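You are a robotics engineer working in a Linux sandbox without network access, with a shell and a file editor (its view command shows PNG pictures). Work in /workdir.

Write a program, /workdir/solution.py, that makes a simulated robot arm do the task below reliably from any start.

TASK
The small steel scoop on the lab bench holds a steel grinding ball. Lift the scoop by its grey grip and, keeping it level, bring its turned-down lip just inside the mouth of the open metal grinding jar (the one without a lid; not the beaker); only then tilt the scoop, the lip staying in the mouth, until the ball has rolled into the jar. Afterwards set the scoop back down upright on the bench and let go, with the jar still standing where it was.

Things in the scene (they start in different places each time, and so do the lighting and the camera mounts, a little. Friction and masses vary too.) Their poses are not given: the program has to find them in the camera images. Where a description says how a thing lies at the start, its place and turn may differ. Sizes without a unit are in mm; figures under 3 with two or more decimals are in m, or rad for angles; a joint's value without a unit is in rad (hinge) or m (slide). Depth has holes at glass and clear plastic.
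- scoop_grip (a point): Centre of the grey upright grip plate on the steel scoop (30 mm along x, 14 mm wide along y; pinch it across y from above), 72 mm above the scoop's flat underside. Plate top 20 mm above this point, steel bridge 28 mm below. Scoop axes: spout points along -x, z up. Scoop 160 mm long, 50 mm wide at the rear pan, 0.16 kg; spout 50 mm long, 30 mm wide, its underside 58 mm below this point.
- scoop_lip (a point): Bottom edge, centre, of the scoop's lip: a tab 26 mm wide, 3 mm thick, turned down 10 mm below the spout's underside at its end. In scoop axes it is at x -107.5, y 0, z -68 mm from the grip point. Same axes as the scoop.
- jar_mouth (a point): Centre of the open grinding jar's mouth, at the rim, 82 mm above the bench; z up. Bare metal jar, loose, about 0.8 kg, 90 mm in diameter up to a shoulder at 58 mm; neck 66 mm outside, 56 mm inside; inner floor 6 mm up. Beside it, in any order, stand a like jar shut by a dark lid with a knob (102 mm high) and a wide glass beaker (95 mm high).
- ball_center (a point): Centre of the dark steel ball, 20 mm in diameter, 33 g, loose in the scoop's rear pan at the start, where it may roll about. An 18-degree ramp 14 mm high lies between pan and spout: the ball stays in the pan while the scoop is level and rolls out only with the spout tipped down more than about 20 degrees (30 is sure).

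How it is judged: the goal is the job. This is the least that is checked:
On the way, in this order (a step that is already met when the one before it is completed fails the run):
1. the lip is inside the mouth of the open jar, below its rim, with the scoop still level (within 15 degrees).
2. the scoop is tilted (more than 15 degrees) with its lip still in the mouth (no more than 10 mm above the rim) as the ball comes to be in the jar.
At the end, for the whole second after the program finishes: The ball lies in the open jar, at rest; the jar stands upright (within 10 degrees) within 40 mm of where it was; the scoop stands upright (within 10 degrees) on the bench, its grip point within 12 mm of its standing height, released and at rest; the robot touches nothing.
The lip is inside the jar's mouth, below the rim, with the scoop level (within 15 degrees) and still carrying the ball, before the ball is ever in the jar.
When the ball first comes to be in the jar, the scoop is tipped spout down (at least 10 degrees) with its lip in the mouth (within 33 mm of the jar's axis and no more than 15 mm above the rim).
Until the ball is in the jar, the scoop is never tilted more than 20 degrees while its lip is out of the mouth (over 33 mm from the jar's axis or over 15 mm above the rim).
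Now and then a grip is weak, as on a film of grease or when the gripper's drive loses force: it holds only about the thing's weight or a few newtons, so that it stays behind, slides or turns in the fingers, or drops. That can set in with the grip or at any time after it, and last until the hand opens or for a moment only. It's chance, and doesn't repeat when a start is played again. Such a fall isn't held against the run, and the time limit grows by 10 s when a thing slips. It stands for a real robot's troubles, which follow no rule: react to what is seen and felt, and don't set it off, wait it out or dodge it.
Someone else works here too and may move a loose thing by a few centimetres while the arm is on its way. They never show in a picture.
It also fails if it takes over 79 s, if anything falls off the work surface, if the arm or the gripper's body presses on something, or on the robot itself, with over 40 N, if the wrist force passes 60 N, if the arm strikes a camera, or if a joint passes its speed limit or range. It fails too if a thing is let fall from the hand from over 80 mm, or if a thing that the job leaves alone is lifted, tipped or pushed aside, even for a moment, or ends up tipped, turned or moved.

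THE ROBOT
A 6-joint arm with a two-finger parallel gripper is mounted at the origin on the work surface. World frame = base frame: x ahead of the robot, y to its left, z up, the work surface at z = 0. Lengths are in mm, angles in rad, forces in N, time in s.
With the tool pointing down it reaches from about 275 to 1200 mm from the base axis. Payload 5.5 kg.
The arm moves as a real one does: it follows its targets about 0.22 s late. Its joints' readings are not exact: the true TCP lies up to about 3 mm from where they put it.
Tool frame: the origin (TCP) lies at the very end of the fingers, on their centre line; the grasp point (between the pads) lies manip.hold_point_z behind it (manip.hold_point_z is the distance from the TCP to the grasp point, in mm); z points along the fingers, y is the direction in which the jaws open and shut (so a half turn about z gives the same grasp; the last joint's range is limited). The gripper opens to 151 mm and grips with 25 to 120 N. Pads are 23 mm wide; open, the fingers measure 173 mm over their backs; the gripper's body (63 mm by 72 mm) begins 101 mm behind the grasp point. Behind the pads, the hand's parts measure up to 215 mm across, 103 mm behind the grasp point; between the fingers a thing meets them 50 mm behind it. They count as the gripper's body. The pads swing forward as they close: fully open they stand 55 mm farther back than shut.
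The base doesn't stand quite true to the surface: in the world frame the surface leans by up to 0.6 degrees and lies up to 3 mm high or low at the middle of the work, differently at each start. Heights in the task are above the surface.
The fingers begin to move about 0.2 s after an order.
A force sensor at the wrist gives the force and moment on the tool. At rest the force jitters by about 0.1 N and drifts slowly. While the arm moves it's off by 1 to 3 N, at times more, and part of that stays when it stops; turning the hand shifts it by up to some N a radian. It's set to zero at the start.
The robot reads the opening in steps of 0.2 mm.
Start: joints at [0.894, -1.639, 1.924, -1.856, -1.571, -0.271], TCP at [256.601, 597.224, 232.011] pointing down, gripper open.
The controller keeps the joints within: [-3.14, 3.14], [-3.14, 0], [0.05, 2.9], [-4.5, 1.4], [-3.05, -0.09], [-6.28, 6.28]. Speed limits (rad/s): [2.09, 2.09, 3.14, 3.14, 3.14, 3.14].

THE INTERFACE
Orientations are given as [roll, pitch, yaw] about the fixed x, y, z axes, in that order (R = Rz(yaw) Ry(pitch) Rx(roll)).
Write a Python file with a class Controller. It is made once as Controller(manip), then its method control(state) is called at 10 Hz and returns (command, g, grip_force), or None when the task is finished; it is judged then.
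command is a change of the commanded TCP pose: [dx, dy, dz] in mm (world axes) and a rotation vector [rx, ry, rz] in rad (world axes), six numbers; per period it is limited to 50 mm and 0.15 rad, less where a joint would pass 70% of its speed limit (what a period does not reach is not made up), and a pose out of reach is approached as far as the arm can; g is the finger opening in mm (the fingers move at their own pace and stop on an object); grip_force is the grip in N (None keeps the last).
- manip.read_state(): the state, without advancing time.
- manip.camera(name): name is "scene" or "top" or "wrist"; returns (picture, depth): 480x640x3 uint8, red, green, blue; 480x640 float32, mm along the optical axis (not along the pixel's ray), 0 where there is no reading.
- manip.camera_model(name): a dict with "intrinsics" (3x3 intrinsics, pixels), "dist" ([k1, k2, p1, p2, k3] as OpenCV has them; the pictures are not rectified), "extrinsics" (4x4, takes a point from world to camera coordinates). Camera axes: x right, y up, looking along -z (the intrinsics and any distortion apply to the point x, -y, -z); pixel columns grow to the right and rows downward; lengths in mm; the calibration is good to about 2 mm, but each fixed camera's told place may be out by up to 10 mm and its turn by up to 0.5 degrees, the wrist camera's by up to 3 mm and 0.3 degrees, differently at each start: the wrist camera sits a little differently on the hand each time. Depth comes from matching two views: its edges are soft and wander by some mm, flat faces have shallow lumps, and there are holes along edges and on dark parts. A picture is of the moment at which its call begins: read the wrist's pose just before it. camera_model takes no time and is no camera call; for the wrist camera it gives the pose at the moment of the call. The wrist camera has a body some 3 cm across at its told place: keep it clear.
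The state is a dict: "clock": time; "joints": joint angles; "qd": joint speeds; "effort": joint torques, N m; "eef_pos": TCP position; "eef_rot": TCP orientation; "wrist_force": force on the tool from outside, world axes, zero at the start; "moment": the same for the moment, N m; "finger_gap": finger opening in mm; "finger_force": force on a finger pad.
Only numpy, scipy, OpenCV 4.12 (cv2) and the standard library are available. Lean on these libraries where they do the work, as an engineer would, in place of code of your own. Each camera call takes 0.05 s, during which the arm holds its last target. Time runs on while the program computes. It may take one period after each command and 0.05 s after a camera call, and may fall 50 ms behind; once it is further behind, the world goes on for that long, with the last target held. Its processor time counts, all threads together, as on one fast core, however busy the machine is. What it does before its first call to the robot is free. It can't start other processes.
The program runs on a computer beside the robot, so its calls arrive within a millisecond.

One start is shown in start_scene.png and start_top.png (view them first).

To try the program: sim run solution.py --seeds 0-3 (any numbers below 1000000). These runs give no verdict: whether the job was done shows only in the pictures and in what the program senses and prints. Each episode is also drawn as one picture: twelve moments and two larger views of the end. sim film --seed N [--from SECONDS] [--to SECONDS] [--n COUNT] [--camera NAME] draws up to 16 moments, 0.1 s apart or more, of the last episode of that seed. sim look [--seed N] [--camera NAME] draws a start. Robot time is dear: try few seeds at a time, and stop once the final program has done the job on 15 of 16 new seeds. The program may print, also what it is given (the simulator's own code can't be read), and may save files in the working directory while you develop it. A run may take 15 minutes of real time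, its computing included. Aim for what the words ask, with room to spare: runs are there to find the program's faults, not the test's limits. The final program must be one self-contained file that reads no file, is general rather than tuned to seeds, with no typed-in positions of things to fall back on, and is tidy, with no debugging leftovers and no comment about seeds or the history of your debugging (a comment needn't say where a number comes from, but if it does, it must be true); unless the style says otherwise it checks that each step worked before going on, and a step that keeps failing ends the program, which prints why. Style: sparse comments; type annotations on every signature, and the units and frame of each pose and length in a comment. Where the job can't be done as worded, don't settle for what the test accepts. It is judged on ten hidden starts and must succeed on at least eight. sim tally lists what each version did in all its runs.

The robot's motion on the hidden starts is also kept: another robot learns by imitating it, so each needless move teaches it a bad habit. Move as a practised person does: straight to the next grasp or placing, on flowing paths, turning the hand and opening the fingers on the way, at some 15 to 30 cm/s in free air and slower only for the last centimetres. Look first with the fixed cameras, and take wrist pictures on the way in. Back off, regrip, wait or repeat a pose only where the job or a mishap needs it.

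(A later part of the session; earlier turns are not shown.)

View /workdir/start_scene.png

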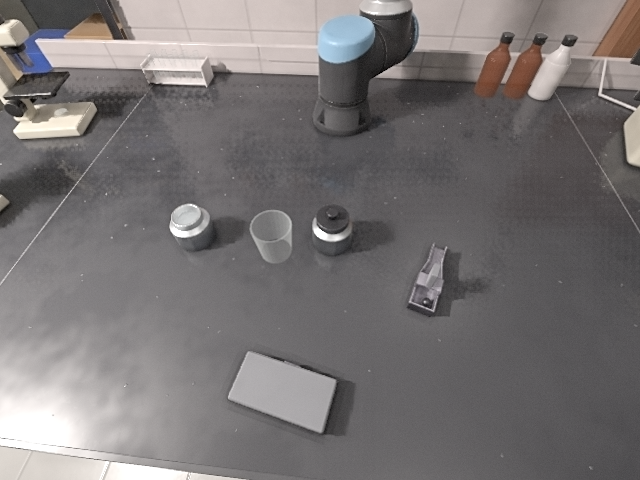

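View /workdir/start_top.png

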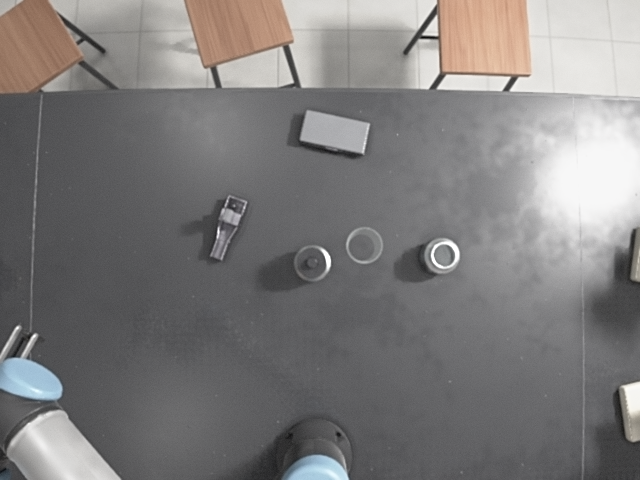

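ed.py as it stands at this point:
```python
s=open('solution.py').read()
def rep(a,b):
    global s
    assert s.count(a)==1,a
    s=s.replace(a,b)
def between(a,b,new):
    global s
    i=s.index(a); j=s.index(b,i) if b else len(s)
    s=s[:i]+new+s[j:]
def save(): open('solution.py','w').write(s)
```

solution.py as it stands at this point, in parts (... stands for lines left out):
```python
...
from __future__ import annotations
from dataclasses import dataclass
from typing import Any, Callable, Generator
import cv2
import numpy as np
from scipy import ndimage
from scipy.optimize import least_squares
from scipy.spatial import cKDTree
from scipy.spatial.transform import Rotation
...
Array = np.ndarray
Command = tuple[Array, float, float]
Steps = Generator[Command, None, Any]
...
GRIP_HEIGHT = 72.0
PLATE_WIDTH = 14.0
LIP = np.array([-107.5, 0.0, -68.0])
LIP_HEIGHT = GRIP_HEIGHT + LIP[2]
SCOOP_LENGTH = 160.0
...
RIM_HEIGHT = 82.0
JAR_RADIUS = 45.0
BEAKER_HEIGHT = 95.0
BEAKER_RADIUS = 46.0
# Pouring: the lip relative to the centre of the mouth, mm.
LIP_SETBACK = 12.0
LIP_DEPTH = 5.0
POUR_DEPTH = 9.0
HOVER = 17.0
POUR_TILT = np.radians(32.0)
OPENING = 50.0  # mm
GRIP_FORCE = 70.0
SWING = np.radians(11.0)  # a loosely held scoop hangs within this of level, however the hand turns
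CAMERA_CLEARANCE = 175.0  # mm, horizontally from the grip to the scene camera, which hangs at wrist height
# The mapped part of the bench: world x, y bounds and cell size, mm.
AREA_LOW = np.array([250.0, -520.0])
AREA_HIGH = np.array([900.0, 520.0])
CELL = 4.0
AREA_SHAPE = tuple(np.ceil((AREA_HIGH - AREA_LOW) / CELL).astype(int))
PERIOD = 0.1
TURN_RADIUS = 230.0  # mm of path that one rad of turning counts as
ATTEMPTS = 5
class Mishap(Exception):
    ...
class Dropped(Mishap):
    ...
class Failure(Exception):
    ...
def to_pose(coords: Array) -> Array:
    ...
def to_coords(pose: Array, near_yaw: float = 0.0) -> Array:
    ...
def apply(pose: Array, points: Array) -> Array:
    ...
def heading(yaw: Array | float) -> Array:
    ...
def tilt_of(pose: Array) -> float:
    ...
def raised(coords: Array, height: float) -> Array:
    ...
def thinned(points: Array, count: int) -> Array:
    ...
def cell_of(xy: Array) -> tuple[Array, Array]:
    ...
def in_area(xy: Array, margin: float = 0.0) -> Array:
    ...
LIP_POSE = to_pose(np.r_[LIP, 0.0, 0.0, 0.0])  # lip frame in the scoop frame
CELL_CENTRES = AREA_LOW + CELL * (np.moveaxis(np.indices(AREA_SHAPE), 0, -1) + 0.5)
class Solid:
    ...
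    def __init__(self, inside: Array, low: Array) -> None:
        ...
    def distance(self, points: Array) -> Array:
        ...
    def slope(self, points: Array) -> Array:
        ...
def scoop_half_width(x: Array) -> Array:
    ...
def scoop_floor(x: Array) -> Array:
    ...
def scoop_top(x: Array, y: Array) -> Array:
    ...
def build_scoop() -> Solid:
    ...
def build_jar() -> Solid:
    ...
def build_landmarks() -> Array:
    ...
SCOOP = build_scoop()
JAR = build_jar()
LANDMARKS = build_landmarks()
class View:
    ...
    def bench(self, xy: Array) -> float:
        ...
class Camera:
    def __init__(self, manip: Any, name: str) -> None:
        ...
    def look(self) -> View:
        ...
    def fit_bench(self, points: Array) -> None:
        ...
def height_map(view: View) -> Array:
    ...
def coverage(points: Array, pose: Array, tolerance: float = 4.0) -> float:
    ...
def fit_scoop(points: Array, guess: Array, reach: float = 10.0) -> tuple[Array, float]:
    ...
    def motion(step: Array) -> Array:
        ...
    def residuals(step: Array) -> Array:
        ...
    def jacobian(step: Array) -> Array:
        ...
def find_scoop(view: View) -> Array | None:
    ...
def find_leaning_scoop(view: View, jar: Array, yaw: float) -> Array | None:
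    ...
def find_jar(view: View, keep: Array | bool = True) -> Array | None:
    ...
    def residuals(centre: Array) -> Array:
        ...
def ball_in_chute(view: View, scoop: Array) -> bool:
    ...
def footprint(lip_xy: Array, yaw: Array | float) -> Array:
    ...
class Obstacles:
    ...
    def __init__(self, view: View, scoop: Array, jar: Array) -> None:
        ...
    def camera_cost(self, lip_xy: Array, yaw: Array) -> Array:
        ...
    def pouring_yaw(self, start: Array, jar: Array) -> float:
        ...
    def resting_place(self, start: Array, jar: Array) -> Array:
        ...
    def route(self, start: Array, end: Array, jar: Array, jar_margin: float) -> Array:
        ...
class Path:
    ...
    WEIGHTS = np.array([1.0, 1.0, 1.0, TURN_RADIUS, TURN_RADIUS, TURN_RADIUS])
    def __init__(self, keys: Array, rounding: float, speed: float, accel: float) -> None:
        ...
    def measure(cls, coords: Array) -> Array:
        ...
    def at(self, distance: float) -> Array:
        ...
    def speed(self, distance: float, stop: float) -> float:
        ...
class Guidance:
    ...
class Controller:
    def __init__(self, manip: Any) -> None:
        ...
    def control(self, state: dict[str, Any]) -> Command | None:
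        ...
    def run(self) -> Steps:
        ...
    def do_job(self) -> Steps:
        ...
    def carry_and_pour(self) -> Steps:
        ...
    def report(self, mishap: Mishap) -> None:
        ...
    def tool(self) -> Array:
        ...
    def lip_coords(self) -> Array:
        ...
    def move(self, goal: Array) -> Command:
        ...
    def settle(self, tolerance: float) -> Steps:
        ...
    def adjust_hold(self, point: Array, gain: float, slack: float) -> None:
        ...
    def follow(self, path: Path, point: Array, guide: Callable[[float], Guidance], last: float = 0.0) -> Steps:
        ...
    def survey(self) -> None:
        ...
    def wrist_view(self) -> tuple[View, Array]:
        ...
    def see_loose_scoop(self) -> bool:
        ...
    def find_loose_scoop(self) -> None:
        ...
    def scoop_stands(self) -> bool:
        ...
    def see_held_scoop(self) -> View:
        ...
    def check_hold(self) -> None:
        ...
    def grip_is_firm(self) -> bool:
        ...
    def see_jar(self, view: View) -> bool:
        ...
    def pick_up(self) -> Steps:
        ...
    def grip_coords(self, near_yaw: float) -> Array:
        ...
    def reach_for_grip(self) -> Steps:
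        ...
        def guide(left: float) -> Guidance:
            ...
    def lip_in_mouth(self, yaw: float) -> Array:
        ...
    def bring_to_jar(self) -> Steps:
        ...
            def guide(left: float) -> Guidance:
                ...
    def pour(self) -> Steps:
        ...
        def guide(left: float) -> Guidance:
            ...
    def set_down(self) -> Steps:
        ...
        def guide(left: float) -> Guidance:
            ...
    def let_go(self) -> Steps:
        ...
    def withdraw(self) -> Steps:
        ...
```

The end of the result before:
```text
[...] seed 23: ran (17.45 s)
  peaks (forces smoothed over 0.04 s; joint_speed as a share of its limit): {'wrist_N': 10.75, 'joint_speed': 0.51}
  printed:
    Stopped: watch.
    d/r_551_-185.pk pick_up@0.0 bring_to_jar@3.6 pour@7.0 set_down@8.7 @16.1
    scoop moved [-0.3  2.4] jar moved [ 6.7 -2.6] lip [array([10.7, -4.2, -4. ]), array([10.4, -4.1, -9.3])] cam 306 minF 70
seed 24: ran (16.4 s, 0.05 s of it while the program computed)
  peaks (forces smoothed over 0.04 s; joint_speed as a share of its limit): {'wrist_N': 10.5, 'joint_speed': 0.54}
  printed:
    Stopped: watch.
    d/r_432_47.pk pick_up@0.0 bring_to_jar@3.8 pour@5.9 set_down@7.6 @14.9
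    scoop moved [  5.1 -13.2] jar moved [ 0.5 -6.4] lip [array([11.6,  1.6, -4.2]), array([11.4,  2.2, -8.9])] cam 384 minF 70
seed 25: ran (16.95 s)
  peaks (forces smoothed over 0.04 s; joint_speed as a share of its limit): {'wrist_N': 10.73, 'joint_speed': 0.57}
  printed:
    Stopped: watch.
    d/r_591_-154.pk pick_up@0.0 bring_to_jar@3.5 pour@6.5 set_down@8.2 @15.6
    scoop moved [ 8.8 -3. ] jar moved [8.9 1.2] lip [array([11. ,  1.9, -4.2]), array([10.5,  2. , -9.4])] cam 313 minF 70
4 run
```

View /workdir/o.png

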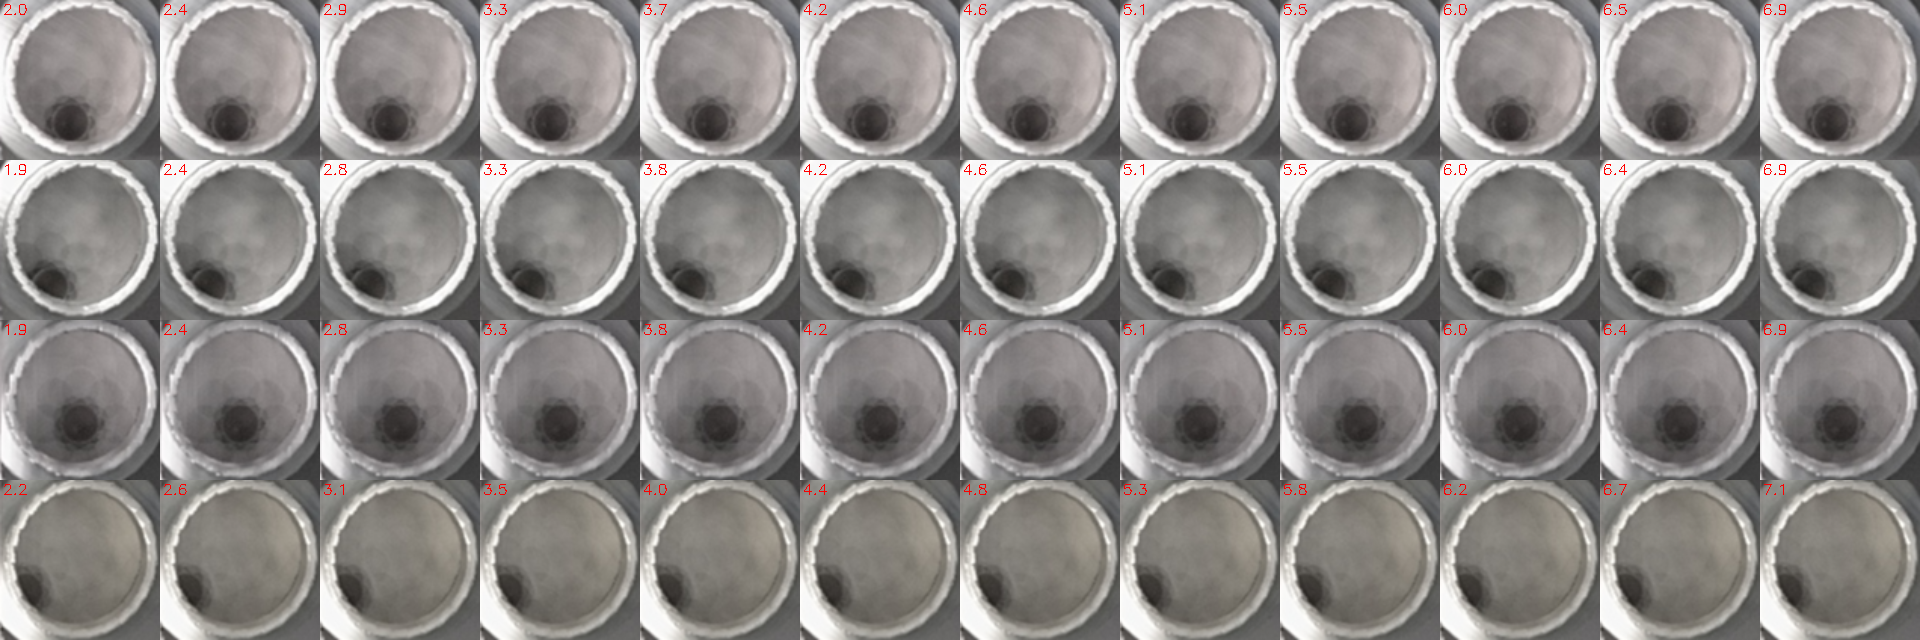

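```bash
cd /workdir; sed -n '/^class Camera/,$p' solution.py; awk 'length>120' solution.py
```

```text
class Camera:
    def __init__(self, manip: Any, name: str) -> None:
        self.manip, self.name = manip, name
        model = manip.camera_model(name)
        self.stride = 2 if name == "wrist" else 1
        intrinsics = np.asarray(model["intrinsics"], float)
        pixels = np.stack(np.meshgrid(np.linspace(-0.5, 639.5, 161)[:-1] + 2.0,
                                      np.linspace(-0.5, 479.5, 121)[:-1] + 2.0), axis=-1)
        flat = cv2.undistortPoints(pixels.reshape(-1, 1, 2), intrinsics, np.asarray(model["dist"], float))
        flat = cv2.resize(flat.reshape(pixels.shape).astype(np.float32), (640, 480))[::self.stride, ::self.stride]
        self.rays = np.dstack([flat[..., 0], -flat[..., 1], -np.ones_like(flat[..., 0])])  # camera frame
        self.plane = np.zeros(3)

    def look(self) -> View:
        pose = np.linalg.inv(self.manip.camera_model(self.name)["extrinsics"])
        depth = np.ascontiguousarray(self.manip.camera(self.name)[1][::self.stride, ::self.stride])
        valid = depth > 0
        gaps = []
        if self.name == "wrist":
            # Readings smeared across an edge lie on neither side of it.
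            spread = cv2.morphologyEx(cv2.medianBlur(depth, 3), cv2.MORPH_GRADIENT, np.ones((3, 3)))
            valid &= spread < 25.0
        else:
            holes = cv2.morphologyEx((~valid).astype(np.uint8), cv2.MORPH_OPEN, np.ones((9, 9)))
            count, labels = cv2.connectedComponents(holes)
            gaps = [self.rays[labels == label] @ pose[:3, :3].T for label in range(1, count)]
        cloud = cv2.transform(cv2.multiply(self.rays, cv2.merge([depth] * 3)), pose[:3])
        valid &= cv2.inRange(cloud, (*AREA_LOW, -40.0), (*AREA_HIGH, 400.0)) > 0
        points = cloud.reshape(-1, 3).compress(valid.ravel(), axis=0)
        self.fit_bench(points)
        heights = points[:, 2] - self.plane[0] * points[:, 0] - self.plane[1] * points[:, 1] - self.plane[2]
        return View(points, heights, self.plane, pose[:3, 3], gaps)

    def fit_bench(self, points: Array) -> None:
        low = thinned(points, 2500)
        low = low[low[:, 2] < 35.0]
        if len(low) < 500:
            return
        basis = np.c_[low[:, :2], np.ones(len(low))]
        plane = np.array([0.0, 0.0, np.median(low[:, 2])])
        for tolerance in (10.0, 5.0, 2.5):
            near = np.abs(low[:, 2] - basis @ plane) < tolerance
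            plane = np.linalg.lstsq(basis[near], low[near, 2], rcond=None)[0]
        self.plane = plane


def height_map(view: View) -> Array:
    """Height above the bench, mm, of each cell; what is as high as the arm is left out."""
    keep = (view.heights > 12.0) & (view.heights < 115.0)
    heights = np.zeros(AREA_SHAPE, np.float32)
    np.maximum.at(heights, cell_of(view.points[keep, :2]), view.heights[keep].astype(np.float32))
    return heights


def coverage(points: Array, pose: Array, tolerance: float = 4.0) -> float:
    """The share of the scoop's landmarks that `points` bear out at `pose`, to `tolerance` mm."""
    if not len(points):
        return 0.0
    tree = cKDTree(points, balanced_tree=False, compact_nodes=False)
    return float(np.mean(tree.query(apply(pose, LANDMARKS), distance_upper_bound=tolerance)[0] < tolerance))


def fit_scoop(points: Array, guess: Array, reach: float = 10.0) -> tuple[Array, float]:
    """The scoop's pose near `guess`, from the points within `reach` mm of it, and its coverage."""
    local = apply(np.linalg.inv(guess), points)
    local = local[(np.abs(local[:, 0] + 30.0) < 105.0) & (np.abs(local[:, 1]) < 50.0)]
    sample = thinned(local[np.abs(SCOOP.distance(local)) < reach], 1200)
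    if len(sample) < 60:
        return guess, 0.0

    def motion(step: Array) -> Array:
        """A shift in mm and a rotation vector in hundredths of a rad, as a pose."""
        pose = np.eye(4)
        pose[:3, :3], pose[:3, 3] = cv2.Rodrigues(0.01 * step[3:])[0], step[:3]
        return pose

    def residuals(step: Array) -> Array:
        return np.concatenate([SCOOP.distance(apply(motion(step), sample)), 0.1 * step])

    def jacobian(step: Array) -> Array:
        moved = apply(motion(step), sample)
        normals = SCOOP.slope(moved)
        return np.vstack([np.c_[normals, 0.01 * np.cross(moved, normals)], 0.1 * np.eye(6)])

    step = least_squares(residuals, np.zeros(6), jacobian, loss="soft_l1", x_scale=3.0, ftol=1e-3, max_nfev=12).x
    change = np.linalg.inv(motion(step))
    return guess @ change, coverage(local, change)


def find_scoop(view: View) -> Array | None:
    """The pose of the standing scoop, searched for by its tall narrow grip plate."""
    tall = (height_map(view) > 76.0).astype(np.uint8)
    count, _, stats, centres = cv2.connectedComponentsWithStats(cv2.dilate(tall, np.ones((3, 3))))
    points = view.points[(view.heights > 6.0) & (view.heights < 115.0)]
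    yaws = np.radians(np.arange(0.0, 360.0, 8.0))
    turned = np.einsum("aij,nj->ani", Rotation.from_euler("z", yaws[:, None]).as_matrix(), LANDMARKS)
    best, best_share = None, 0.68
    for label in range(1, count):
        xy = AREA_LOW + CELL * (centres[label, ::-1] + 0.5)
        near = points[np.linalg.norm(points[:, :2] - xy, axis=1) < 130.0]
        if not 12.0 < stats[label, 2:4].max() * CELL < 64.0 or len(near) < 60:
            continue
        grip = np.r_[xy, view.bench(xy) + GRIP_HEIGHT]
        misses = cKDTree(thinned(near, 1500)).query(turned + grip, distance_upper_bound=12.0)[0]
        yaw = yaws[np.argmin(np.minimum(misses, 12.0).mean(axis=1))]
        pose, _ = fit_scoop(near, to_pose(np.r_[grip, 0.0, 0.0, yaw]))
        share = coverage(near, pose, 7.0)
        if share > best_share:
            best, best_share = pose, share
    return best


def find_leaning_scoop(view: View, jar: Array, yaw: float) -> Array | None:
    """The pose of a scoop that has fallen with its spout on the rim `jar` and its pan on the bench."""
    lip = np.r_[jar[:2] + 18.0 * heading(yaw), jar[2], 0.0, np.radians(29.0), yaw]
    pose, share = to_pose(lip) @ np.linalg.inv(LIP_POSE), 0.0
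    for reach in (20.0, 12.0, 6.0):
        pose, share = fit_scoop(view.points[view.heights > 5.0], pose, reach)
    return pose if share > 0.7 else None


def find_jar(view: View, keep: Array | bool = True) -> Array | None:
    """The centre of the open jar's mouth, world, mm: a ring at rim height with no lid in it."""
    keep = keep & (view.heights > 15.0) & (view.heights < 108.0)
    points = np.c_[view.points[keep, :2], view.heights[keep]]
    rim = np.zeros(AREA_SHAPE, np.float32)
    rim[cell_of(points[points[:, 2] > 69.0, :2])] = 1.0
    radius = CELL * np.hypot(*np.ogrid[-11:12, -11:12])
    ring = np.abs(radius - 30.5) < 3.0
    votes = cv2.filter2D(rim, -1, (ring - 1.0 * (radius < 22.0) - 0.5 * (radius > 38.0)) / ring.sum())
    if votes.max() < 0.2:
        return None
    xy = CELL_CENTRES.reshape(-1, 2)[np.argmax(votes)]
    sample = thinned(points[np.linalg.norm(points[:, :2] - xy, axis=1) < 50.0], 500)

    def residuals(centre: Array) -> Array:
        return JAR.distance(np.c_[np.linalg.norm(sample[:, :2] - centre, axis=1), sample[:, 2]])

    fit = least_squares(residuals, xy, loss="soft_l1", xtol=1e-4, max_nfev=10)
    lidded = np.count_nonzero(sample[:, 2] > RIM_HEIGHT + 5.0) > 0.15 * np.count_nonzero(sample[:, 2] > 69.0)
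    if lidded or np.mean(np.abs(fit.fun) < 4.0) < 0.7:
        return None
    return np.r_[fit.x, view.bench(fit.x) + RIM_HEIGHT]


def ball_in_chute(view: View, scoop: Array) -> bool:
    """Whether the ball shows on the ramp or in the spout of the scoop at pose `scoop`."""
    x, y, z = apply(np.linalg.inv(scoop), view.points).T
    above = z - scoop_floor(x)
    inside = (x > -107.0) & (x < -18.0) & (np.abs(y) < scoop_half_width(x) - 8.0)
    return np.count_nonzero(inside & (above > 11.0) & (above < 23.0)) >= 8


# Planning

def footprint(lip_xy: Array, yaw: Array | float) -> Array:
    """Points along the scoop's centre line, world x and y, mm, on a new last but one axis."""
    along = np.linspace(0.0, SCOOP_LENGTH - 10.0, 7)[:, None]
    return lip_xy[..., None, :] + along * heading(yaw)[..., None, :]


class Obstacles:
    """What stands on the bench, other than the scoop and the open jar."""

    def __init__(self, view: View, scoop: Array, jar: Array) -> None:
        heights = height_map(view)
        x, y, _ = np.moveaxis(apply(np.linalg.inv(scoop), np.dstack([CELL_CENTRES, heights])), -1, 0)
        heights[(x > -130.0) & (x < 75.0) & (np.abs(y) < 58.0)] = 0.0
        heights[np.linalg.norm(CELL_CENTRES - jar[:2], axis=-1) < JAR_RADIUS + 14.0] = 0.0
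        heights[cv2.blur((heights > 0).astype(np.float32), (5, 5)) < 0.25] = 0.0
        for rays in view.gaps:
            # Glass gives no depth. The far end of its outline is the beaker's rim.
            drop = view.bench(view.eye) + BEAKER_HEIGHT - view.eye[2]
            outline = rays[:, :2] * drop / rays[:, 2:]
            middle = outline.mean(axis=0)
            away = middle / np.linalg.norm(middle)
            centre = view.eye[:2] + middle + away * (((outline - middle) @ away).max() - BEAKER_RADIUS)
            if len(rays) > 400 and in_area(centre):
                heights[np.linalg.norm(CELL_CENTRES - centre, axis=-1) < BEAKER_RADIUS] = BEAKER_HEIGHT
        self.room = CELL * ndimage.distance_transform_edt(heights == 0.0)
        self.tall_room = CELL * ndimage.distance_transform_edt(heights < 55.0)
        self.tops = cv2.dilate(heights, cv2.getStructuringElement(cv2.MORPH_ELLIPSE, (31, 31)))
        self.eye = view.eye

    def camera_cost(self, lip_xy: Array, yaw: Array) -> Array:
        gap = np.linalg.norm(lip_xy - LIP[0] * heading(yaw) - self.eye[:2], axis=-1)
        return 40.0 * np.maximum(CAMERA_CLEARANCE - gap, 0.0)

    def pouring_yaw(self, start: Array, jar: Array) -> float:
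        """The scoop's yaw at the jar that is clear of its neighbours and handiest from lip coords `start`."""
        yaws = start[5] + np.radians(np.arange(-100.0, 101.0, 5.0))
        body = footprint(jar[:2] + LIP_SETBACK * heading(yaws), yaws)
        room = self.tall_room[cell_of(body[:, 2:])].min(axis=1)
        travel = np.linalg.norm(body[:, 4] - footprint(start[:2], start[5])[4], axis=1)
        cost = travel + 110.0 * np.abs(yaws - start[5]) + 10.0 * np.maximum(75.0 - room, 0.0)
        return float(yaws[np.argmin(cost + self.camera_cost(body[:, 0], yaws))])

    def resting_place(self, start: Array, jar: Array) -> Array:
        """Lip x, y and yaw of the free place on the bench nearest to lip coords `start`."""
        steps = np.arange(-300.0, 301.0, 15.0)
        moves = np.stack(np.meshgrid(steps, steps, np.radians([0.0, -20.0, 20.0, -40.0, 40.0])), -1).reshape(-1, 3)
        places = start[[0, 1, 5]] + moves
        body = footprint(places[:, :2], places[:, 2])
        to_jar = np.linalg.norm(body - jar[:2], axis=-1) - JAR_RADIUS
        room = (np.minimum(self.room[cell_of(body)], to_jar) + [20, 10, 0, 0, 0, 0, 0]).min(axis=1)
        travel = np.linalg.norm(body - footprint(start[:2], start[5]), axis=-1).mean(axis=1)
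        cost = (travel + 60.0 * np.abs(moves[:, 2]) + 30.0 * np.maximum(62.0 - room, 0.0)
                + 1e4 * ~in_area(body, 30.0).all(axis=1))
        return places[np.argmin(cost + self.camera_cost(places[:, :2], places[:, 2]))]

    def route(self, start: Array, end: Array, jar: Array, jar_margin: float) -> Array:
        """Lip coords of a level way between two lip coords: round tall things if it can, else over them."""
        share = np.linspace(0.0, 1.0, 40)[:, None]
        line = start + share * (end - start)
        chord = end[:2] - start[:2]
        side = np.array([-chord[1], chord[0]]) / max(np.linalg.norm(chord), 100.0)
        bulges = np.arange(-180.0, 181.0, 15.0)[:, None, None]
        bows = np.concatenate([bulges * np.sin(np.pi * share ** power) for power in (1.0, 1.6)])
        ways = line[:, :2] + bows * side
        body = footprint(ways, line[:, 5])
        tops = self.tops[cell_of(body)].max(axis=-1)
        strides = np.linalg.norm(np.diff(body[:, :, 4], axis=1), axis=-1)
        in_the_way = np.where(tops > start[2] - jar[2] + RIM_HEIGHT - 10.0, tops, 0.0)[:, 1:]
        cost = (strides * (1.0 + 0.005 * in_the_way + 2.0 * (in_the_way > 55.0))).sum(axis=1)
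        best = np.argmin(cost + self.camera_cost(ways, line[:, 5]).max(axis=1))
        line[:, :2] = ways[best]
        line[:, 3:5] = 0.0
        near_jar = np.linalg.norm(body[best] - jar[:2], axis=-1).min(axis=1) < JAR_RADIUS + jar_margin
        needed = np.maximum(tops[best] + LIP_HEIGHT + 25.0, near_jar * (RIM_HEIGHT + HOVER))
        along = np.r_[0.0, np.cumsum(strides[best])]
        envelope = (needed - 0.4 * np.abs(along - along[:, None])).max(axis=1)
        line[:, 2] = np.maximum(line[:, 2], jar[2] - RIM_HEIGHT + envelope)
        return line


class Path:
    """A smooth path through coords, with the speed, mm/s, allowed along it."""

    WEIGHTS = np.array([1.0, 1.0, 1.0, TURN_RADIUS, TURN_RADIUS, TURN_RADIUS])

    def __init__(self, keys: Array, rounding: float, speed: float, accel: float) -> None:
        along = self.measure(keys)
        count = int(along[-1] / 2.0) + 3
        even = np.linspace(0.0, along[-1], count)
        dense = np.column_stack([np.interp(even, along, column) for column in keys.T])
        padded = np.pad(dense, ((count, count), (0, 0)), mode="reflect", reflect_type="odd")
        self.coords = ndimage.gaussian_filter1d(padded, rounding / 2.0, axis=0)[count:-count]
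        self.coords[[0, -1]] = keys[[0, -1]]
        self.along = self.measure(self.coords)
        self.length, self.accel = float(self.along[-1]), accel
        tangent = np.gradient(self.coords[:, :3], self.along, axis=0)
        bend = np.linalg.norm(np.gradient(tangent, self.along, axis=0), axis=1)
        self.limits = np.minimum(speed, np.sqrt(1.5 * accel / (bend + 1e-9)))

    @classmethod
    def measure(cls, coords: Array) -> Array:
        return np.r_[0.0, np.cumsum(np.linalg.norm(np.diff(coords, axis=0) * cls.WEIGHTS, axis=1) + 1e-6)]

    def at(self, distance: float) -> Array:
        return np.array([np.interp(distance, self.along, column) for column in self.coords.T])

    def speed(self, distance: float, stop: float) -> float:
        ahead = self.along >= min(distance, self.length)
        braking = self.limits[ahead] ** 2 + 2.0 * self.accel * (self.along[ahead] - distance)
        left = max(stop - distance, 0.0)
        return float(min(np.sqrt(braking.min()), np.sqrt(2.0 * self.accel * left), 20.0 + 4.0 * left))


@dataclass
class Guidance:
    """What the sensors say about the end of the path being followed."""
    shift: Array  # coords to add to it
    sure: bool = True  # whether its last stretch may be entered
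    leave: bool = False  # whether to give the path up


# The job

class Controller:
    def __init__(self, manip: Any) -> None:
        self.manip = manip
        self.scene, self.top, self.wrist = (Camera(manip, name) for name in ("scene", "top", "wrist"))
< truncated lines 283-329 >
...return
        yield from self.withdraw()
        raise Failure(f"the job was not done in {ATTEMPTS} tries")

    def carry_and_pour(self) -> Steps:
        """After a mishap the scoop is still in hand, to be set down and gripped afresh."""
        try:
            if not self.empty:
                yield from self.bring_to_jar()
                yield from self.pour()
        except Dropped:
            raise
        except Mishap as mishap:
            self.report(mishap)

    def report(self, mishap: Mishap) -> None:
        print(f"{self.state['clock']:.1f} s: {mishap}.")

    # Moving

    def tool(self) -> Array:
        return to_pose(np.r_[self.state["eef_pos"], self.state["eef_rot"]])

    def lip_coords(self) -> Array:
        return to_coords(self.target @ self.hold @ LIP_POSE)

    def move(self, goal: Array) -> Command:
        """One period's command toward the TCP pose `goal`."""
        shift = goal[:3, 3] - self.target[:3, 3]
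        turn = Rotation.from_matrix(goal[:3, :3] @ self.target[:3, :3].T).as_rotvec()
        step = np.r_[shift, turn] / max(1.0, np.linalg.norm(shift) / 48.0, np.linalg.norm(turn) / 0.148)
        self.target = self.target.copy()
        self.target[:3, 3] += step[:3]
        self.target[:3, :3] = Rotation.from_rotvec(step[3:]).as_matrix() @ self.target[:3, :3]
        self.sent = self.manip.read_state()["clock"]
        return step, self.opening, GRIP_FORCE

    def settle(self, tolerance: float) -> Steps:
        """Let the arm catch up with its target to within `tolerance` mm."""
        self.speed = 0.0
        for _ in range(8):
            if np.linalg.norm(self.tool()[:3, 3] - self.target[:3, 3]) < tolerance:
                return
            if np.abs(self.state["qd"]).max() < 0.004:
                return
            yield self.move(self.target)

    def adjust_hold(self, point: Array, gain: float, slack: float) -> None:
        """Make up for where `point` (scoop frame) is seen in the hand, and for a pitch beyond `slack`."""
        change = to_coords(np.linalg.inv(self.hold @ point) @ self.seen_hold @ point)
        pitch = change[4] - np.clip(change[4], -slack, slack)
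        self.hold = self.hold @ point @ to_pose(gain * np.r_[change[:3], 0.0, pitch, 0.0]) @ np.linalg.inv(point)

    def follow(self, path: Path, point: Array, guide: Callable[[float], Guidance], last: float = 0.0) -> Steps:
        """Lead the pose `point` (scoop frame) along `path`; True once at its end.

        `guide` is asked each period, with the mm of path left. The `last` mm are entered only when it
        is sure and its shift has been taken up.
        """
        distance, shift, waited = 0.0, np.zeros(6), 0.0
        gate = max(path.length - last, 0.0)
        while True:
            guidance = guide(path.length - distance)
            if guidance.leave:
                return False
            lapse = float(np.clip(self.manip.read_state()["clock"] - self.sent, PERIOD, 1.5 * PERIOD))
            error = guidance.shift - shift
            size = np.linalg.norm(error * [1.0, 1.0, 1.0, 60.0, 60.0, 60.0])
            shift = shift + error * min(0.7, 120.0 * lapse / (size + 1e-9))
            stop = path.length if distance > gate or (guidance.sure and size < 5.0) else gate
            self.speed = min(self.speed + path.accel * lapse, path.speed(distance + self.speed * lapse / 2, stop) + 5.0)
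            distance = min(distance + self.speed * lapse, stop)
            waited += lapse * (distance == gate < path.length)
            if waited > 0.7:
                return False
            self.adjust_hold(point, 0.4, SWING)
            yield self.move(to_pose(path.at(distance) + shift) @ np.linalg.inv(self.hold @ point))
            if distance >= path.length and size < 1.5:
                return True

    # Looking

    def survey(self) -> None:
        """Find the scoop and the open jar with the fixed cameras."""
        scoop = jar = None
        for camera in (self.scene, self.top, self.scene, self.top):
            view = camera.look()
            scoop = find_scoop(view) if scoop is None else scoop
            jar = find_jar(view) if jar is None else jar
            if scoop is not None and jar is not None:
                self.scoop, self.jar = scoop, jar
                return
        raise Failure("the scoop is not to be seen" if scoop is None else "the open jar is not to be seen")

    def wrist_view(self) -> tuple[View, Array]:
        """A wrist picture without the fingers, and the TCP pose at its moment."""
        self.state = self.manip.read_state()
        tool = self.tool()
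        view = self.wrist.look()
        x, y, z = apply(np.linalg.inv(tool), view.points).T
        keep = (z > 5.0) | (np.abs(x) > 24.0) | (np.abs(y) < self.state["finger_gap"] / 2 - 3.0)
        keep &= (z > -50.0) | (np.abs(y) > 115.0)
        view.points, view.heights = view.points[keep], view.heights[keep]
        return view, tool

    def see_loose_scoop(self) -> bool:
        view, _ = self.wrist_view()
        pose, share = fit_scoop(view.points[view.heights > 5.0], self.scoop)
        if share < 0.75:
            pose = find_scoop(view)
        if pose is None and np.linalg.norm(apply(self.scoop, LIP) - self.jar) < 60.0:
            pose = find_leaning_scoop(view, self.jar, to_coords(self.scoop)[5])
        if pose is not None:
            self.scoop = pose
        return pose is not None

    def find_loose_scoop(self) -> None:
        if self.see_loose_scoop():
            return
        for camera in (self.scene, self.top):
            pose = find_scoop(camera.look())
            if pose is not None:
                self.scoop = pose
                return
        raise Failure("the scoop is not to be seen standing anywhere")

    def scoop_stands(self) -> bool:
        height = self.scoop[2, 3] - self.wrist.plane @ np.r_[self.scoop[:2, 3], 1.0]
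        return tilt_of(self.scoop) < np.radians(6.0) and abs(height - GRIP_HEIGHT) < 8.0

    def see_held_scoop(self) -> View:
        """Measure how the scoop sits in the hand."""
        view, tool = self.wrist_view()
        points = view.points[view.heights > 5.0]
        pose, share = fit_scoop(points, tool @ self.seen_hold)
        for pitch in (0.0, 0.25, -0.25):
            if share < 0.75:
                guess = tool @ self.seen_hold @ to_pose(np.array([0.0, 0.0, 0.0, 0.0, pitch, 0.0]))
                retry = fit_scoop(points, fit_scoop(points, guess, reach=25.0)[0])
                pose, share = retry if retry[1] > share else (pose, share)
        self.unseen = 0 if share > 0.6 else self.unseen + 1
        if not self.unseen:
            self.scoop, self.seen_hold = pose, np.linalg.inv(tool) @ pose
        if self.state["finger_gap"] < PLATE_WIDTH - 6.0 or (self.unseen and self.state["finger_force"] < 0.5):
            raise Dropped("the scoop is out of the hand")
        return view

    def check_hold(self) -> None:
        slip = to_coords(np.linalg.inv(self.first_hold) @ self.seen_hold)
        if np.hypot(slip[0], slip[2]) > 11.0 or abs(slip[4]) > np.radians(5.0):
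            raise Mishap("the scoop slips in the fingers")
        if self.unseen > 2:
            raise Mishap("the held scoop is out of sight")

    def grip_is_firm(self) -> bool:
        return self.state["finger_force"] > 0.8 * GRIP_FORCE

    def see_jar(self, view: View) -> bool:
        x, y, _ = apply(np.linalg.inv(self.scoop), view.points).T
        beside = (x < -116.0) | (x > 58.0) | (np.abs(y) > scoop_half_width(x) + 4.0)
        jar = find_jar(view, beside & (np.linalg.norm(view.points[:, :2] - self.jar[:2], axis=1) < 120.0))
        if jar is None or np.linalg.norm(jar - self.jar) > 75.0:
            return False
        self.jar = jar
        return True

    # Steps

    def pick_up(self) -> Steps:
        self.hold = self.seen_hold = self.grasp
        self.opening = OPENING
        for _ in range(ATTEMPTS):
            if (yield from self.reach_for_grip()):
                break
            self.find_loose_scoop()
        else:
            raise Failure("the wrist camera does not find the scoop")
        self.opening = 0.0
        yield self.move(self.target)
        view = self.scene.look()
        jar = find_jar(view)
        if jar is not None and np.linalg.norm((jar - self.jar)[:2]) > 15.0:
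            self.jar = jar
        self.jar[2] = self.wrist.plane @ np.r_[self.jar[:2], 1.0] + RIM_HEIGHT
        yield self.move(self.target)
        self.obstacles = Obstacles(view, self.scoop, self.jar)
        for _ in range(8):
            yield self.move(self.target)
            if self.grip_is_firm():
                break
        if abs(self.state["finger_gap"] - PLATE_WIDTH) > 5.0:
            raise Dropped("the fingers missed the grip")
        self.see_held_scoop()
        self.first_hold = self.seen_hold
        self.speed = 0.0

    def grip_coords(self, near_yaw: float) -> Array:
        coords = to_coords(self.scoop, near_yaw)
        if tilt_of(self.scoop) < np.radians(6.0):
            coords[3:5] = 0.0
        return coords

    def reach_for_grip(self) -> Steps:
        start = to_coords(self.target @ self.grasp)
        goal = self.grip_coords(start[5])
        up = np.r_[to_pose(goal)[:3, 2], 0.0, 0.0, 0.0]
        above = goal + 85.0 * up
        beside = apply(np.linalg.inv(self.scoop), start[:3])
        if np.linalg.norm(goal[:2] - start[:2]) > 200.0:
            # The turn is nearly over by the time the wrist camera has to look.
            keys = [start, above + (start - above) * [0.2, 0.2, 0.45, 0.1, 0.1, 0.08], above, goal]
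        elif abs(beside[0]) < 40.0 and abs(beside[1]) < 10.0 and abs(goal[5] - start[5]) < 0.3:
            keys = [start, goal]
        else:
            clear = goal + 55.0 * up
            keys = [start, raised(start, max(clear[2] - start[2], 0.0)), clear, goal]
        sightings = 0

        def guide(left: float) -> Guidance:
            nonlocal sightings
            if left < 190.0 and (left > 25.0 or sightings < 2):
                sightings = sightings + 1 if self.see_loose_scoop() else 0
            return Guidance(self.grip_coords(goal[5]) - goal, sure=sightings >= 2)

        path = Path(np.array(keys), 14.0, 380.0, 700.0)
        return (yield from self.follow(path, np.eye(4), guide, last=50.0))

    def lip_in_mouth(self, yaw: float) -> Array:
        return np.r_[self.jar[:2] + LIP_SETBACK * heading(yaw), self.jar[2] - LIP_DEPTH, 0.0, 0.0, yaw]

    def bring_to_jar(self) -> Steps:
        if not self.grip_is_firm():
            raise Mishap("the grip is weak")
        for _ in range(ATTEMPTS):
            self.speed = min(self.speed, 100.0)
            self.adjust_hold(LIP_POSE, 1.0, np.radians(1.0))
            start = self.lip_coords()
            goal = self.lip_in_mouth(self.obstacles.pouring_yaw(start, self.jar))
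            keys = np.vstack([start, self.obstacles.route(start, goal, self.jar, 55.0), goal])
            sightings = weak = 0

            def guide(left: float) -> Guidance:
                nonlocal sightings, weak
                view = self.see_held_scoop()
                self.check_hold()
                weak = 0 if self.grip_is_firm() else weak + 1
                if weak >= 2:
                    raise Mishap("the grip is weak")
                if left < 220.0:
                    sightings += self.see_jar(view)
                shift = self.lip_in_mouth(goal[5]) - goal
                return Guidance(shift, sure=sightings >= 2, leave=np.linalg.norm(shift) > 25.0)

            if (yield from self.follow(Path(keys, 7.0, 250.0, 500.0), LIP_POSE, guide, last=HOVER + 2.0)):
                yield from self.settle(2.0)
                self.see_jar(self.see_held_scoop())
                offset = apply(self.scoop, LIP) - self.jar
                if np.linalg.norm(offset[:2]) < 20.0 and offset[2] < -2.0:
                    return
            elif not sightings:
                # The wrist camera sees little past the lip, so a jar out of its sight is farther on.
                self.jar[:2] -= 30.0 * heading(goal[5])
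        raise Mishap("the lip does not get into the jar's mouth")

    def pour(self) -> Steps:
        self.adjust_hold(LIP_POSE, 1.0, np.radians(1.0))
        start = self.lip_coords()
        tipped = start + [0.0, 0.0, LIP_DEPTH - POUR_DEPTH, 0.0, -POUR_TILT - start[4], 0.0]
        was_there, gone = False, 0

        def guide(left: float) -> Guidance:
            nonlocal was_there, gone
            there = ball_in_chute(self.see_held_scoop(), self.scoop)
            was_there |= there
            gone = gone + 1 if not there and tilt_of(self.scoop) > np.radians(24.0) else 0
            self.empty, self.poured = gone > 0, gone > 0 and was_there
            self.check_hold()
            return Guidance(np.zeros(6))

        yield from self.follow(Path(np.array([start, tipped]), 2.0, 110.0, 400.0), LIP_POSE, guide)
        self.speed = 0.0
        for _ in range(12):
            guide(0.0)
            if gone >= 2:
                return
            yield self.move(self.target)
        raise Mishap("the ball does not roll out")

    def set_down(self) -> Steps:
        self.adjust_hold(LIP_POSE, 1.0, np.radians(1.0))
        start = self.lip_coords()
        x, y, yaw = self.obstacles.resting_place(start, self.jar)
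        goal = np.array([x, y, self.jar[2] - RIM_HEIGHT + LIP_HEIGHT, 0.0, 0.0, yaw])
        keys = np.array([start, goal])
        if np.linalg.norm((goal - start)[[0, 1, 5]] * [1.0, 1.0, 100.0]) > 1.0:
            keys = np.vstack([start, self.obstacles.route(start, goal, self.jar, 20.0), goal])
        force = self.state["wrist_force"][2]

        def guide(left: float) -> Guidance:
            view = self.see_held_scoop()
            height = view.bench(goal[:2] - LIP[0] * heading(yaw)) + LIP_HEIGHT - goal[2]
            # A scoop that hangs askew is carried by its lower end and set down by its grip.
            droop = (self.seen_hold[:3, 3] - self.hold[:3, 3])[2]
            height += droop if left < 20.0 else max(droop, 0.0)
            touching = left < 25.0 and self.state["wrist_force"][2] > force + 8.0
            return Guidance(raised(np.zeros(6), height), leave=touching)

        self.speed = 0.0
        yield from self.follow(Path(keys, 7.0, 250.0, 500.0), LIP_POSE, guide)
        yield from self.settle(1.5)

    def let_go(self) -> Steps:
        self.opening = OPENING
        for _ in range(15):
            yield self.move(self.target)
            if self.state["finger_gap"] > 28.0:
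                return
        raise Failure("the fingers do not open")

    def withdraw(self) -> Steps:
        self.hold = self.seen_hold = self.grasp
        start = to_coords(self.target @ self.hold)
        self.speed = 0.0
        path = Path(np.array([start, raised(start, 65.0)]), 2.0, 250.0, 700.0)
        yield from self.follow(path, np.eye(4), lambda left: Guidance(np.zeros(6)))
        yield from self.settle(5.0)
```

```bash
cd /workdir; python3 - <<'E'
from ed import *
rep('''            waited += lapse * (distance == gate < path.length)
            if waited > 0.7:
                return False
''','''            waited = waited + lapse if distance == stop else 0.0
            if waited > 0.7:
                return distance >= path.length
''')
rep("lambda left: Guidance(np.zeros(6))","unguided")
rep('''

# The job
''','''

def unguided(left: float) -> Guidance:
    return Guidance(np.zeros(6))


# The job
''')
rep("        pixels = np.stack(","        # Undistorted at the centres of 4x4 pixel blocks and interpolated in between.\n        pixels = np.stack(")
rep("        self.room = CELL","        # Per cell, mm: distance to any thing, distance to a tall one, and the highest top nearby.\n        self.room = CELL")
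rep("POUR_TILT = np.radians(32.0)\nOPENING = 50.0  # mm\n","POUR_TILT = np.radians(32.0)\n# Hand.\nOPENING = 50.0  # mm\n")
save()
E
sed -n '/^class Controller/,/def carry_and/p' solution.py; sim run solution.py --seeds 100-107 | grep -v drawn
```

```text
class Controller:
    def __init__(self, manip: Any) -> None:
        self.manip = manip
        self.scene, self.top, self.wrist = (Camera(manip, name) for name in ("scene", "top", "wrist"))
        self.state = manip.read_state()
        self.target = self.tool()  # commanded TCP pose
        self.opening = OPENING
        self.speed = 0.0  # along the path, mm/s
        self.sent = self.state["clock"]
        # The scoop's pose in the tool frame: as meant, as used for moving, as first and as last seen.
        self.grasp = to_pose(np.array([0.0, 0.0, -manip.hold_point_z, 0.0, np.pi, 0.0]))
        self.hold = self.first_hold = self.seen_hold = self.grasp
        self.scoop = np.eye(4)  # the scoop's pose as last seen
        self.jar = np.zeros(3)  # centre of the mouth, world, mm
        self.obstacles: Obstacles
        self.empty = self.poured = False
        self.unseen = 0  # pictures in a row that did not show the held scoop
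        self.steps = self.run()

    def control(self, state: dict[str, Any]) -> Command | None:
        self.state = state
        return next(self.steps, None)

    def run(self) -> Steps:
        try:
            self.survey()
            yield from self.do_job()
            print("Done: the ball is poured and the scoop stands on the bench.")
        except Failure as failure:
            print(f"Stopped: {failure}.")

    def do_job(self) -> Steps:
        for _ in range(ATTEMPTS):
            try:
                yield from self.pick_up()
                yield from self.carry_and_pour()
                yield from self.set_down()
            except Dropped as mishap:
                self.report(mishap)
                self.opening = OPENING
                yield from self.settle(2.0)
            yield from self.let_go()
            if self.empty:
                yield from self.withdraw()
            if not self.see_loose_scoop():
                yield from self.withdraw()
                self.find_loose_scoop()
            if self.empty and self.scoop_stands():
                if not self.poured:
                    raise Failure("the scoop is empty, but the ball was not seen to roll into the jar")
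                return
        yield from self.withdraw()
        raise Failure(f"the job was not done in {ATTEMPTS} tries")

    def carry_and_pour(self) -> Steps:
seed 100: ran (14.4 s)
  peaks (forces smoothed over 0.04 s; joint_speed as a share of its limit): {'wrist_N': 7.78, 'joint_speed': 0.45}
  printed:
    Done: the ball is poured and the scoop stands on the bench.
seed 101: ran (16.65 s)
  peaks (forces smoothed over 0.04 s; joint_speed as a share of its limit): {'wrist_N': 9.08, 'joint_speed': 0.56}
  printed:
    4.1 s: the grip is weak.
    Done: the ball is poured and the scoop stands on the bench.
seed 102: ran (13.15 s)
  peaks (forces smoothed over 0.04 s; joint_speed as a share of its limit): {'wrist_N': 8.9, 'joint_speed': 0.55}
  printed:
    Done: the ball is poured and the scoop stands on the bench.
seed 103: ran (15.0 s)
  peaks (forces smoothed over 0.04 s; joint_speed as a share of its limit): {'wrist_N': 9.99, 'joint_speed': 0.57}
  printed:
    Done: the ball is poured and the scoop stands on the bench.
seed 104: ran (13.75 s)
  peaks (forces smoothed over 0.04 s; joint_speed as a share of its limit): {'wrist_N': 9.28, 'joint_speed': 0.53}
  printed:
    Done: the ball is poured and the scoop stands on the bench.
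seed 105: ran (14.6 s)
  peaks (forces smoothed over 0.04 s; joint_speed as a share of its limit): {'wrist_N': 7.7, 'joint_speed': 0.55}
  printed:
    Done: the ball is poured and the scoop stands on the bench.
seed 106: ran (12.65 s)
  peaks (forces smoothed over 0.04 s; joint_speed as a share of its limit): {'wrist_N': 9.21, 'joint_speed': 0.53}
  printed:
    Done: the ball is poured and the scoop stands on the bench.
seed 107: ran (13.8 s)
  peaks (forces smoothed over 0.04 s; joint_speed as a share of its limit): {'wrist_N': 11.45, 'joint_speed': 0.52}
  printed:
    Done: the ball is poured and the scoop stands on the bench.
8 run
```

```bash
cd /workdir; sim run solution.py --seeds 108-115 | grep -v drawn; sim tally; ls pics | tail -40
```

```text
seed 108: ran (13.05 s)
  peaks (forces smoothed over 0.04 s; joint_speed as a share of its limit): {'wrist_N': 11.19, 'joint_speed': 0.53}
  printed:
    Done: the ball is poured and the scoop stands on the bench.
seed 109: ran (14.35 s)
  peaks (forces smoothed over 0.04 s; joint_speed as a share of its limit): {'wrist_N': 10.05, 'joint_speed': 0.55}
  printed:
    Done: the ball is poured and the scoop stands on the bench.
seed 110: ran (12.7 s)
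  peaks (forces smoothed over 0.04 s; joint_speed as a share of its limit): {'wrist_N': 12.61, 'joint_speed': 0.54}
  printed:
    Done: the ball is poured and the scoop stands on the bench.
seed 111: ran (13.8 s)
  peaks (forces smoothed over 0.04 s; joint_speed as a share of its limit): {'wrist_N': 9.49, 'joint_speed': 0.55}
  printed:
    Done: the ball is poured and the scoop stands on the bench.
seed 112: ran (13.6 s)
  peaks (forces smoothed over 0.04 s; joint_speed as a share of its limit): {'wrist_N': 9.92, 'joint_speed': 0.52}
  printed:
    Done: the ball is poured and the scoop stands on the bench.
seed 113: ran (12.75 s)
  peaks (forces smoothed over 0.04 s; joint_speed as a share of its limit): {'wrist_N': 9.25, 'joint_speed': 0.52}
  printed:
    Done: the ball is poured and the scoop stands on the bench.
seed 114: ran (13.0 s)
  peaks (forces smoothed over 0.04 s; joint_speed as a share of its limit): {'wrist_N': 10.21, 'joint_speed': 0.5}
  printed:
    Done: the ball is poured and the scoop stands on the bench.
seed 115: ran (14.4 s)
  peaks (forces smoothed over 0.04 s; joint_speed as a share of its limit): {'wrist_N': 9.03, 'joint_speed': 0.56}
  printed:
    Done: the ball is poured and the scoop stands on the bench.
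8 run
version 1, grab.py: 8 runs, on seeds 0-7; peak wrist force 0 N, highest fall 0 mm, largest shift of a thing to be left alone 0 mm
version 2, ex.py: 1 runs, on seeds 0; peak wrist force 2 N, highest fall 0 mm, largest shift of a thing to be left alone 0 mm
version 3, dev.py: 2 runs, on seeds 0-1; peak wrist force 13 N, highest fall 59 mm, largest shift of a thing to be left alone 0 mm
version 4, dev.py: 4 runs, on seeds 2-5; peak wrist force 13 N, highest fall 66 mm, largest shift of a thing to be left alone 0 mm
version 5, dev.py: 8 runs, on seeds 6-13; peak wrist force 18 N, highest fall 78 mm, largest shift of a thing to be left alone 0 mm
version 6, dev.py: 6 runs, on seeds 6-11; peak wrist force 11 N, highest fall 100 mm, largest shift of a thing to be left alone 1 mm
version 7, dev.py: 3 runs, on seeds 7-8,11; peak wrist force 11 N, highest fall 121 mm, largest shift of a thing to be left alone 1 mm
version 8, dev.py: 8 runs, on seeds 14-21; peak wrist force 11 N, highest fall 74 mm, largest shift of a thing to be left alone 0 mm
version 9, dev.py: 2 runs, on seeds 15-16; peak wrist force 11 N, highest fall 67 mm, largest shift of a thing to be left alone 0 mm
version 10, dev.py: 4 runs, on seeds 22-25; peak wrist force 11 N, highest fall 65 mm, largest shift of a thing to be left alone 0 mm
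version 11, solution.py as it stands: 16 runs, on seeds 100-115; peak wrist force 13 N, highest fall 76 mm, largest shift of a thing to be left alone 0 mm
film_29_11.png
film_29_6.png
film_29_7.png
film_29_8.png
film_29_9.png
film_32_11.png
film_32_7.png
film_32_8.png
film_40_14.png
film_40_15.png
film_40_16.png
film_40_17.png
film_40_18.png
film_40_19.png
film_40_20.png
film_40_21.png
film_42_15.png
film_42_16.png
film_46_22.png
film_46_23.png
film_46_24.png
film_46_25.png
film_54_100.png
film_54_101.png
film_54_102.png
film_54_103.png
film_54_104.png
film_54_105.png
film_54_106.png
film_54_107.png
film_62_108.png
film_62_109.png
film_62_110.png
film_62_111.png
film_62_112.png
film_62_113.png
film_62_114.png
film_62_115.png
film_9_0.png
part_0_8.png
```

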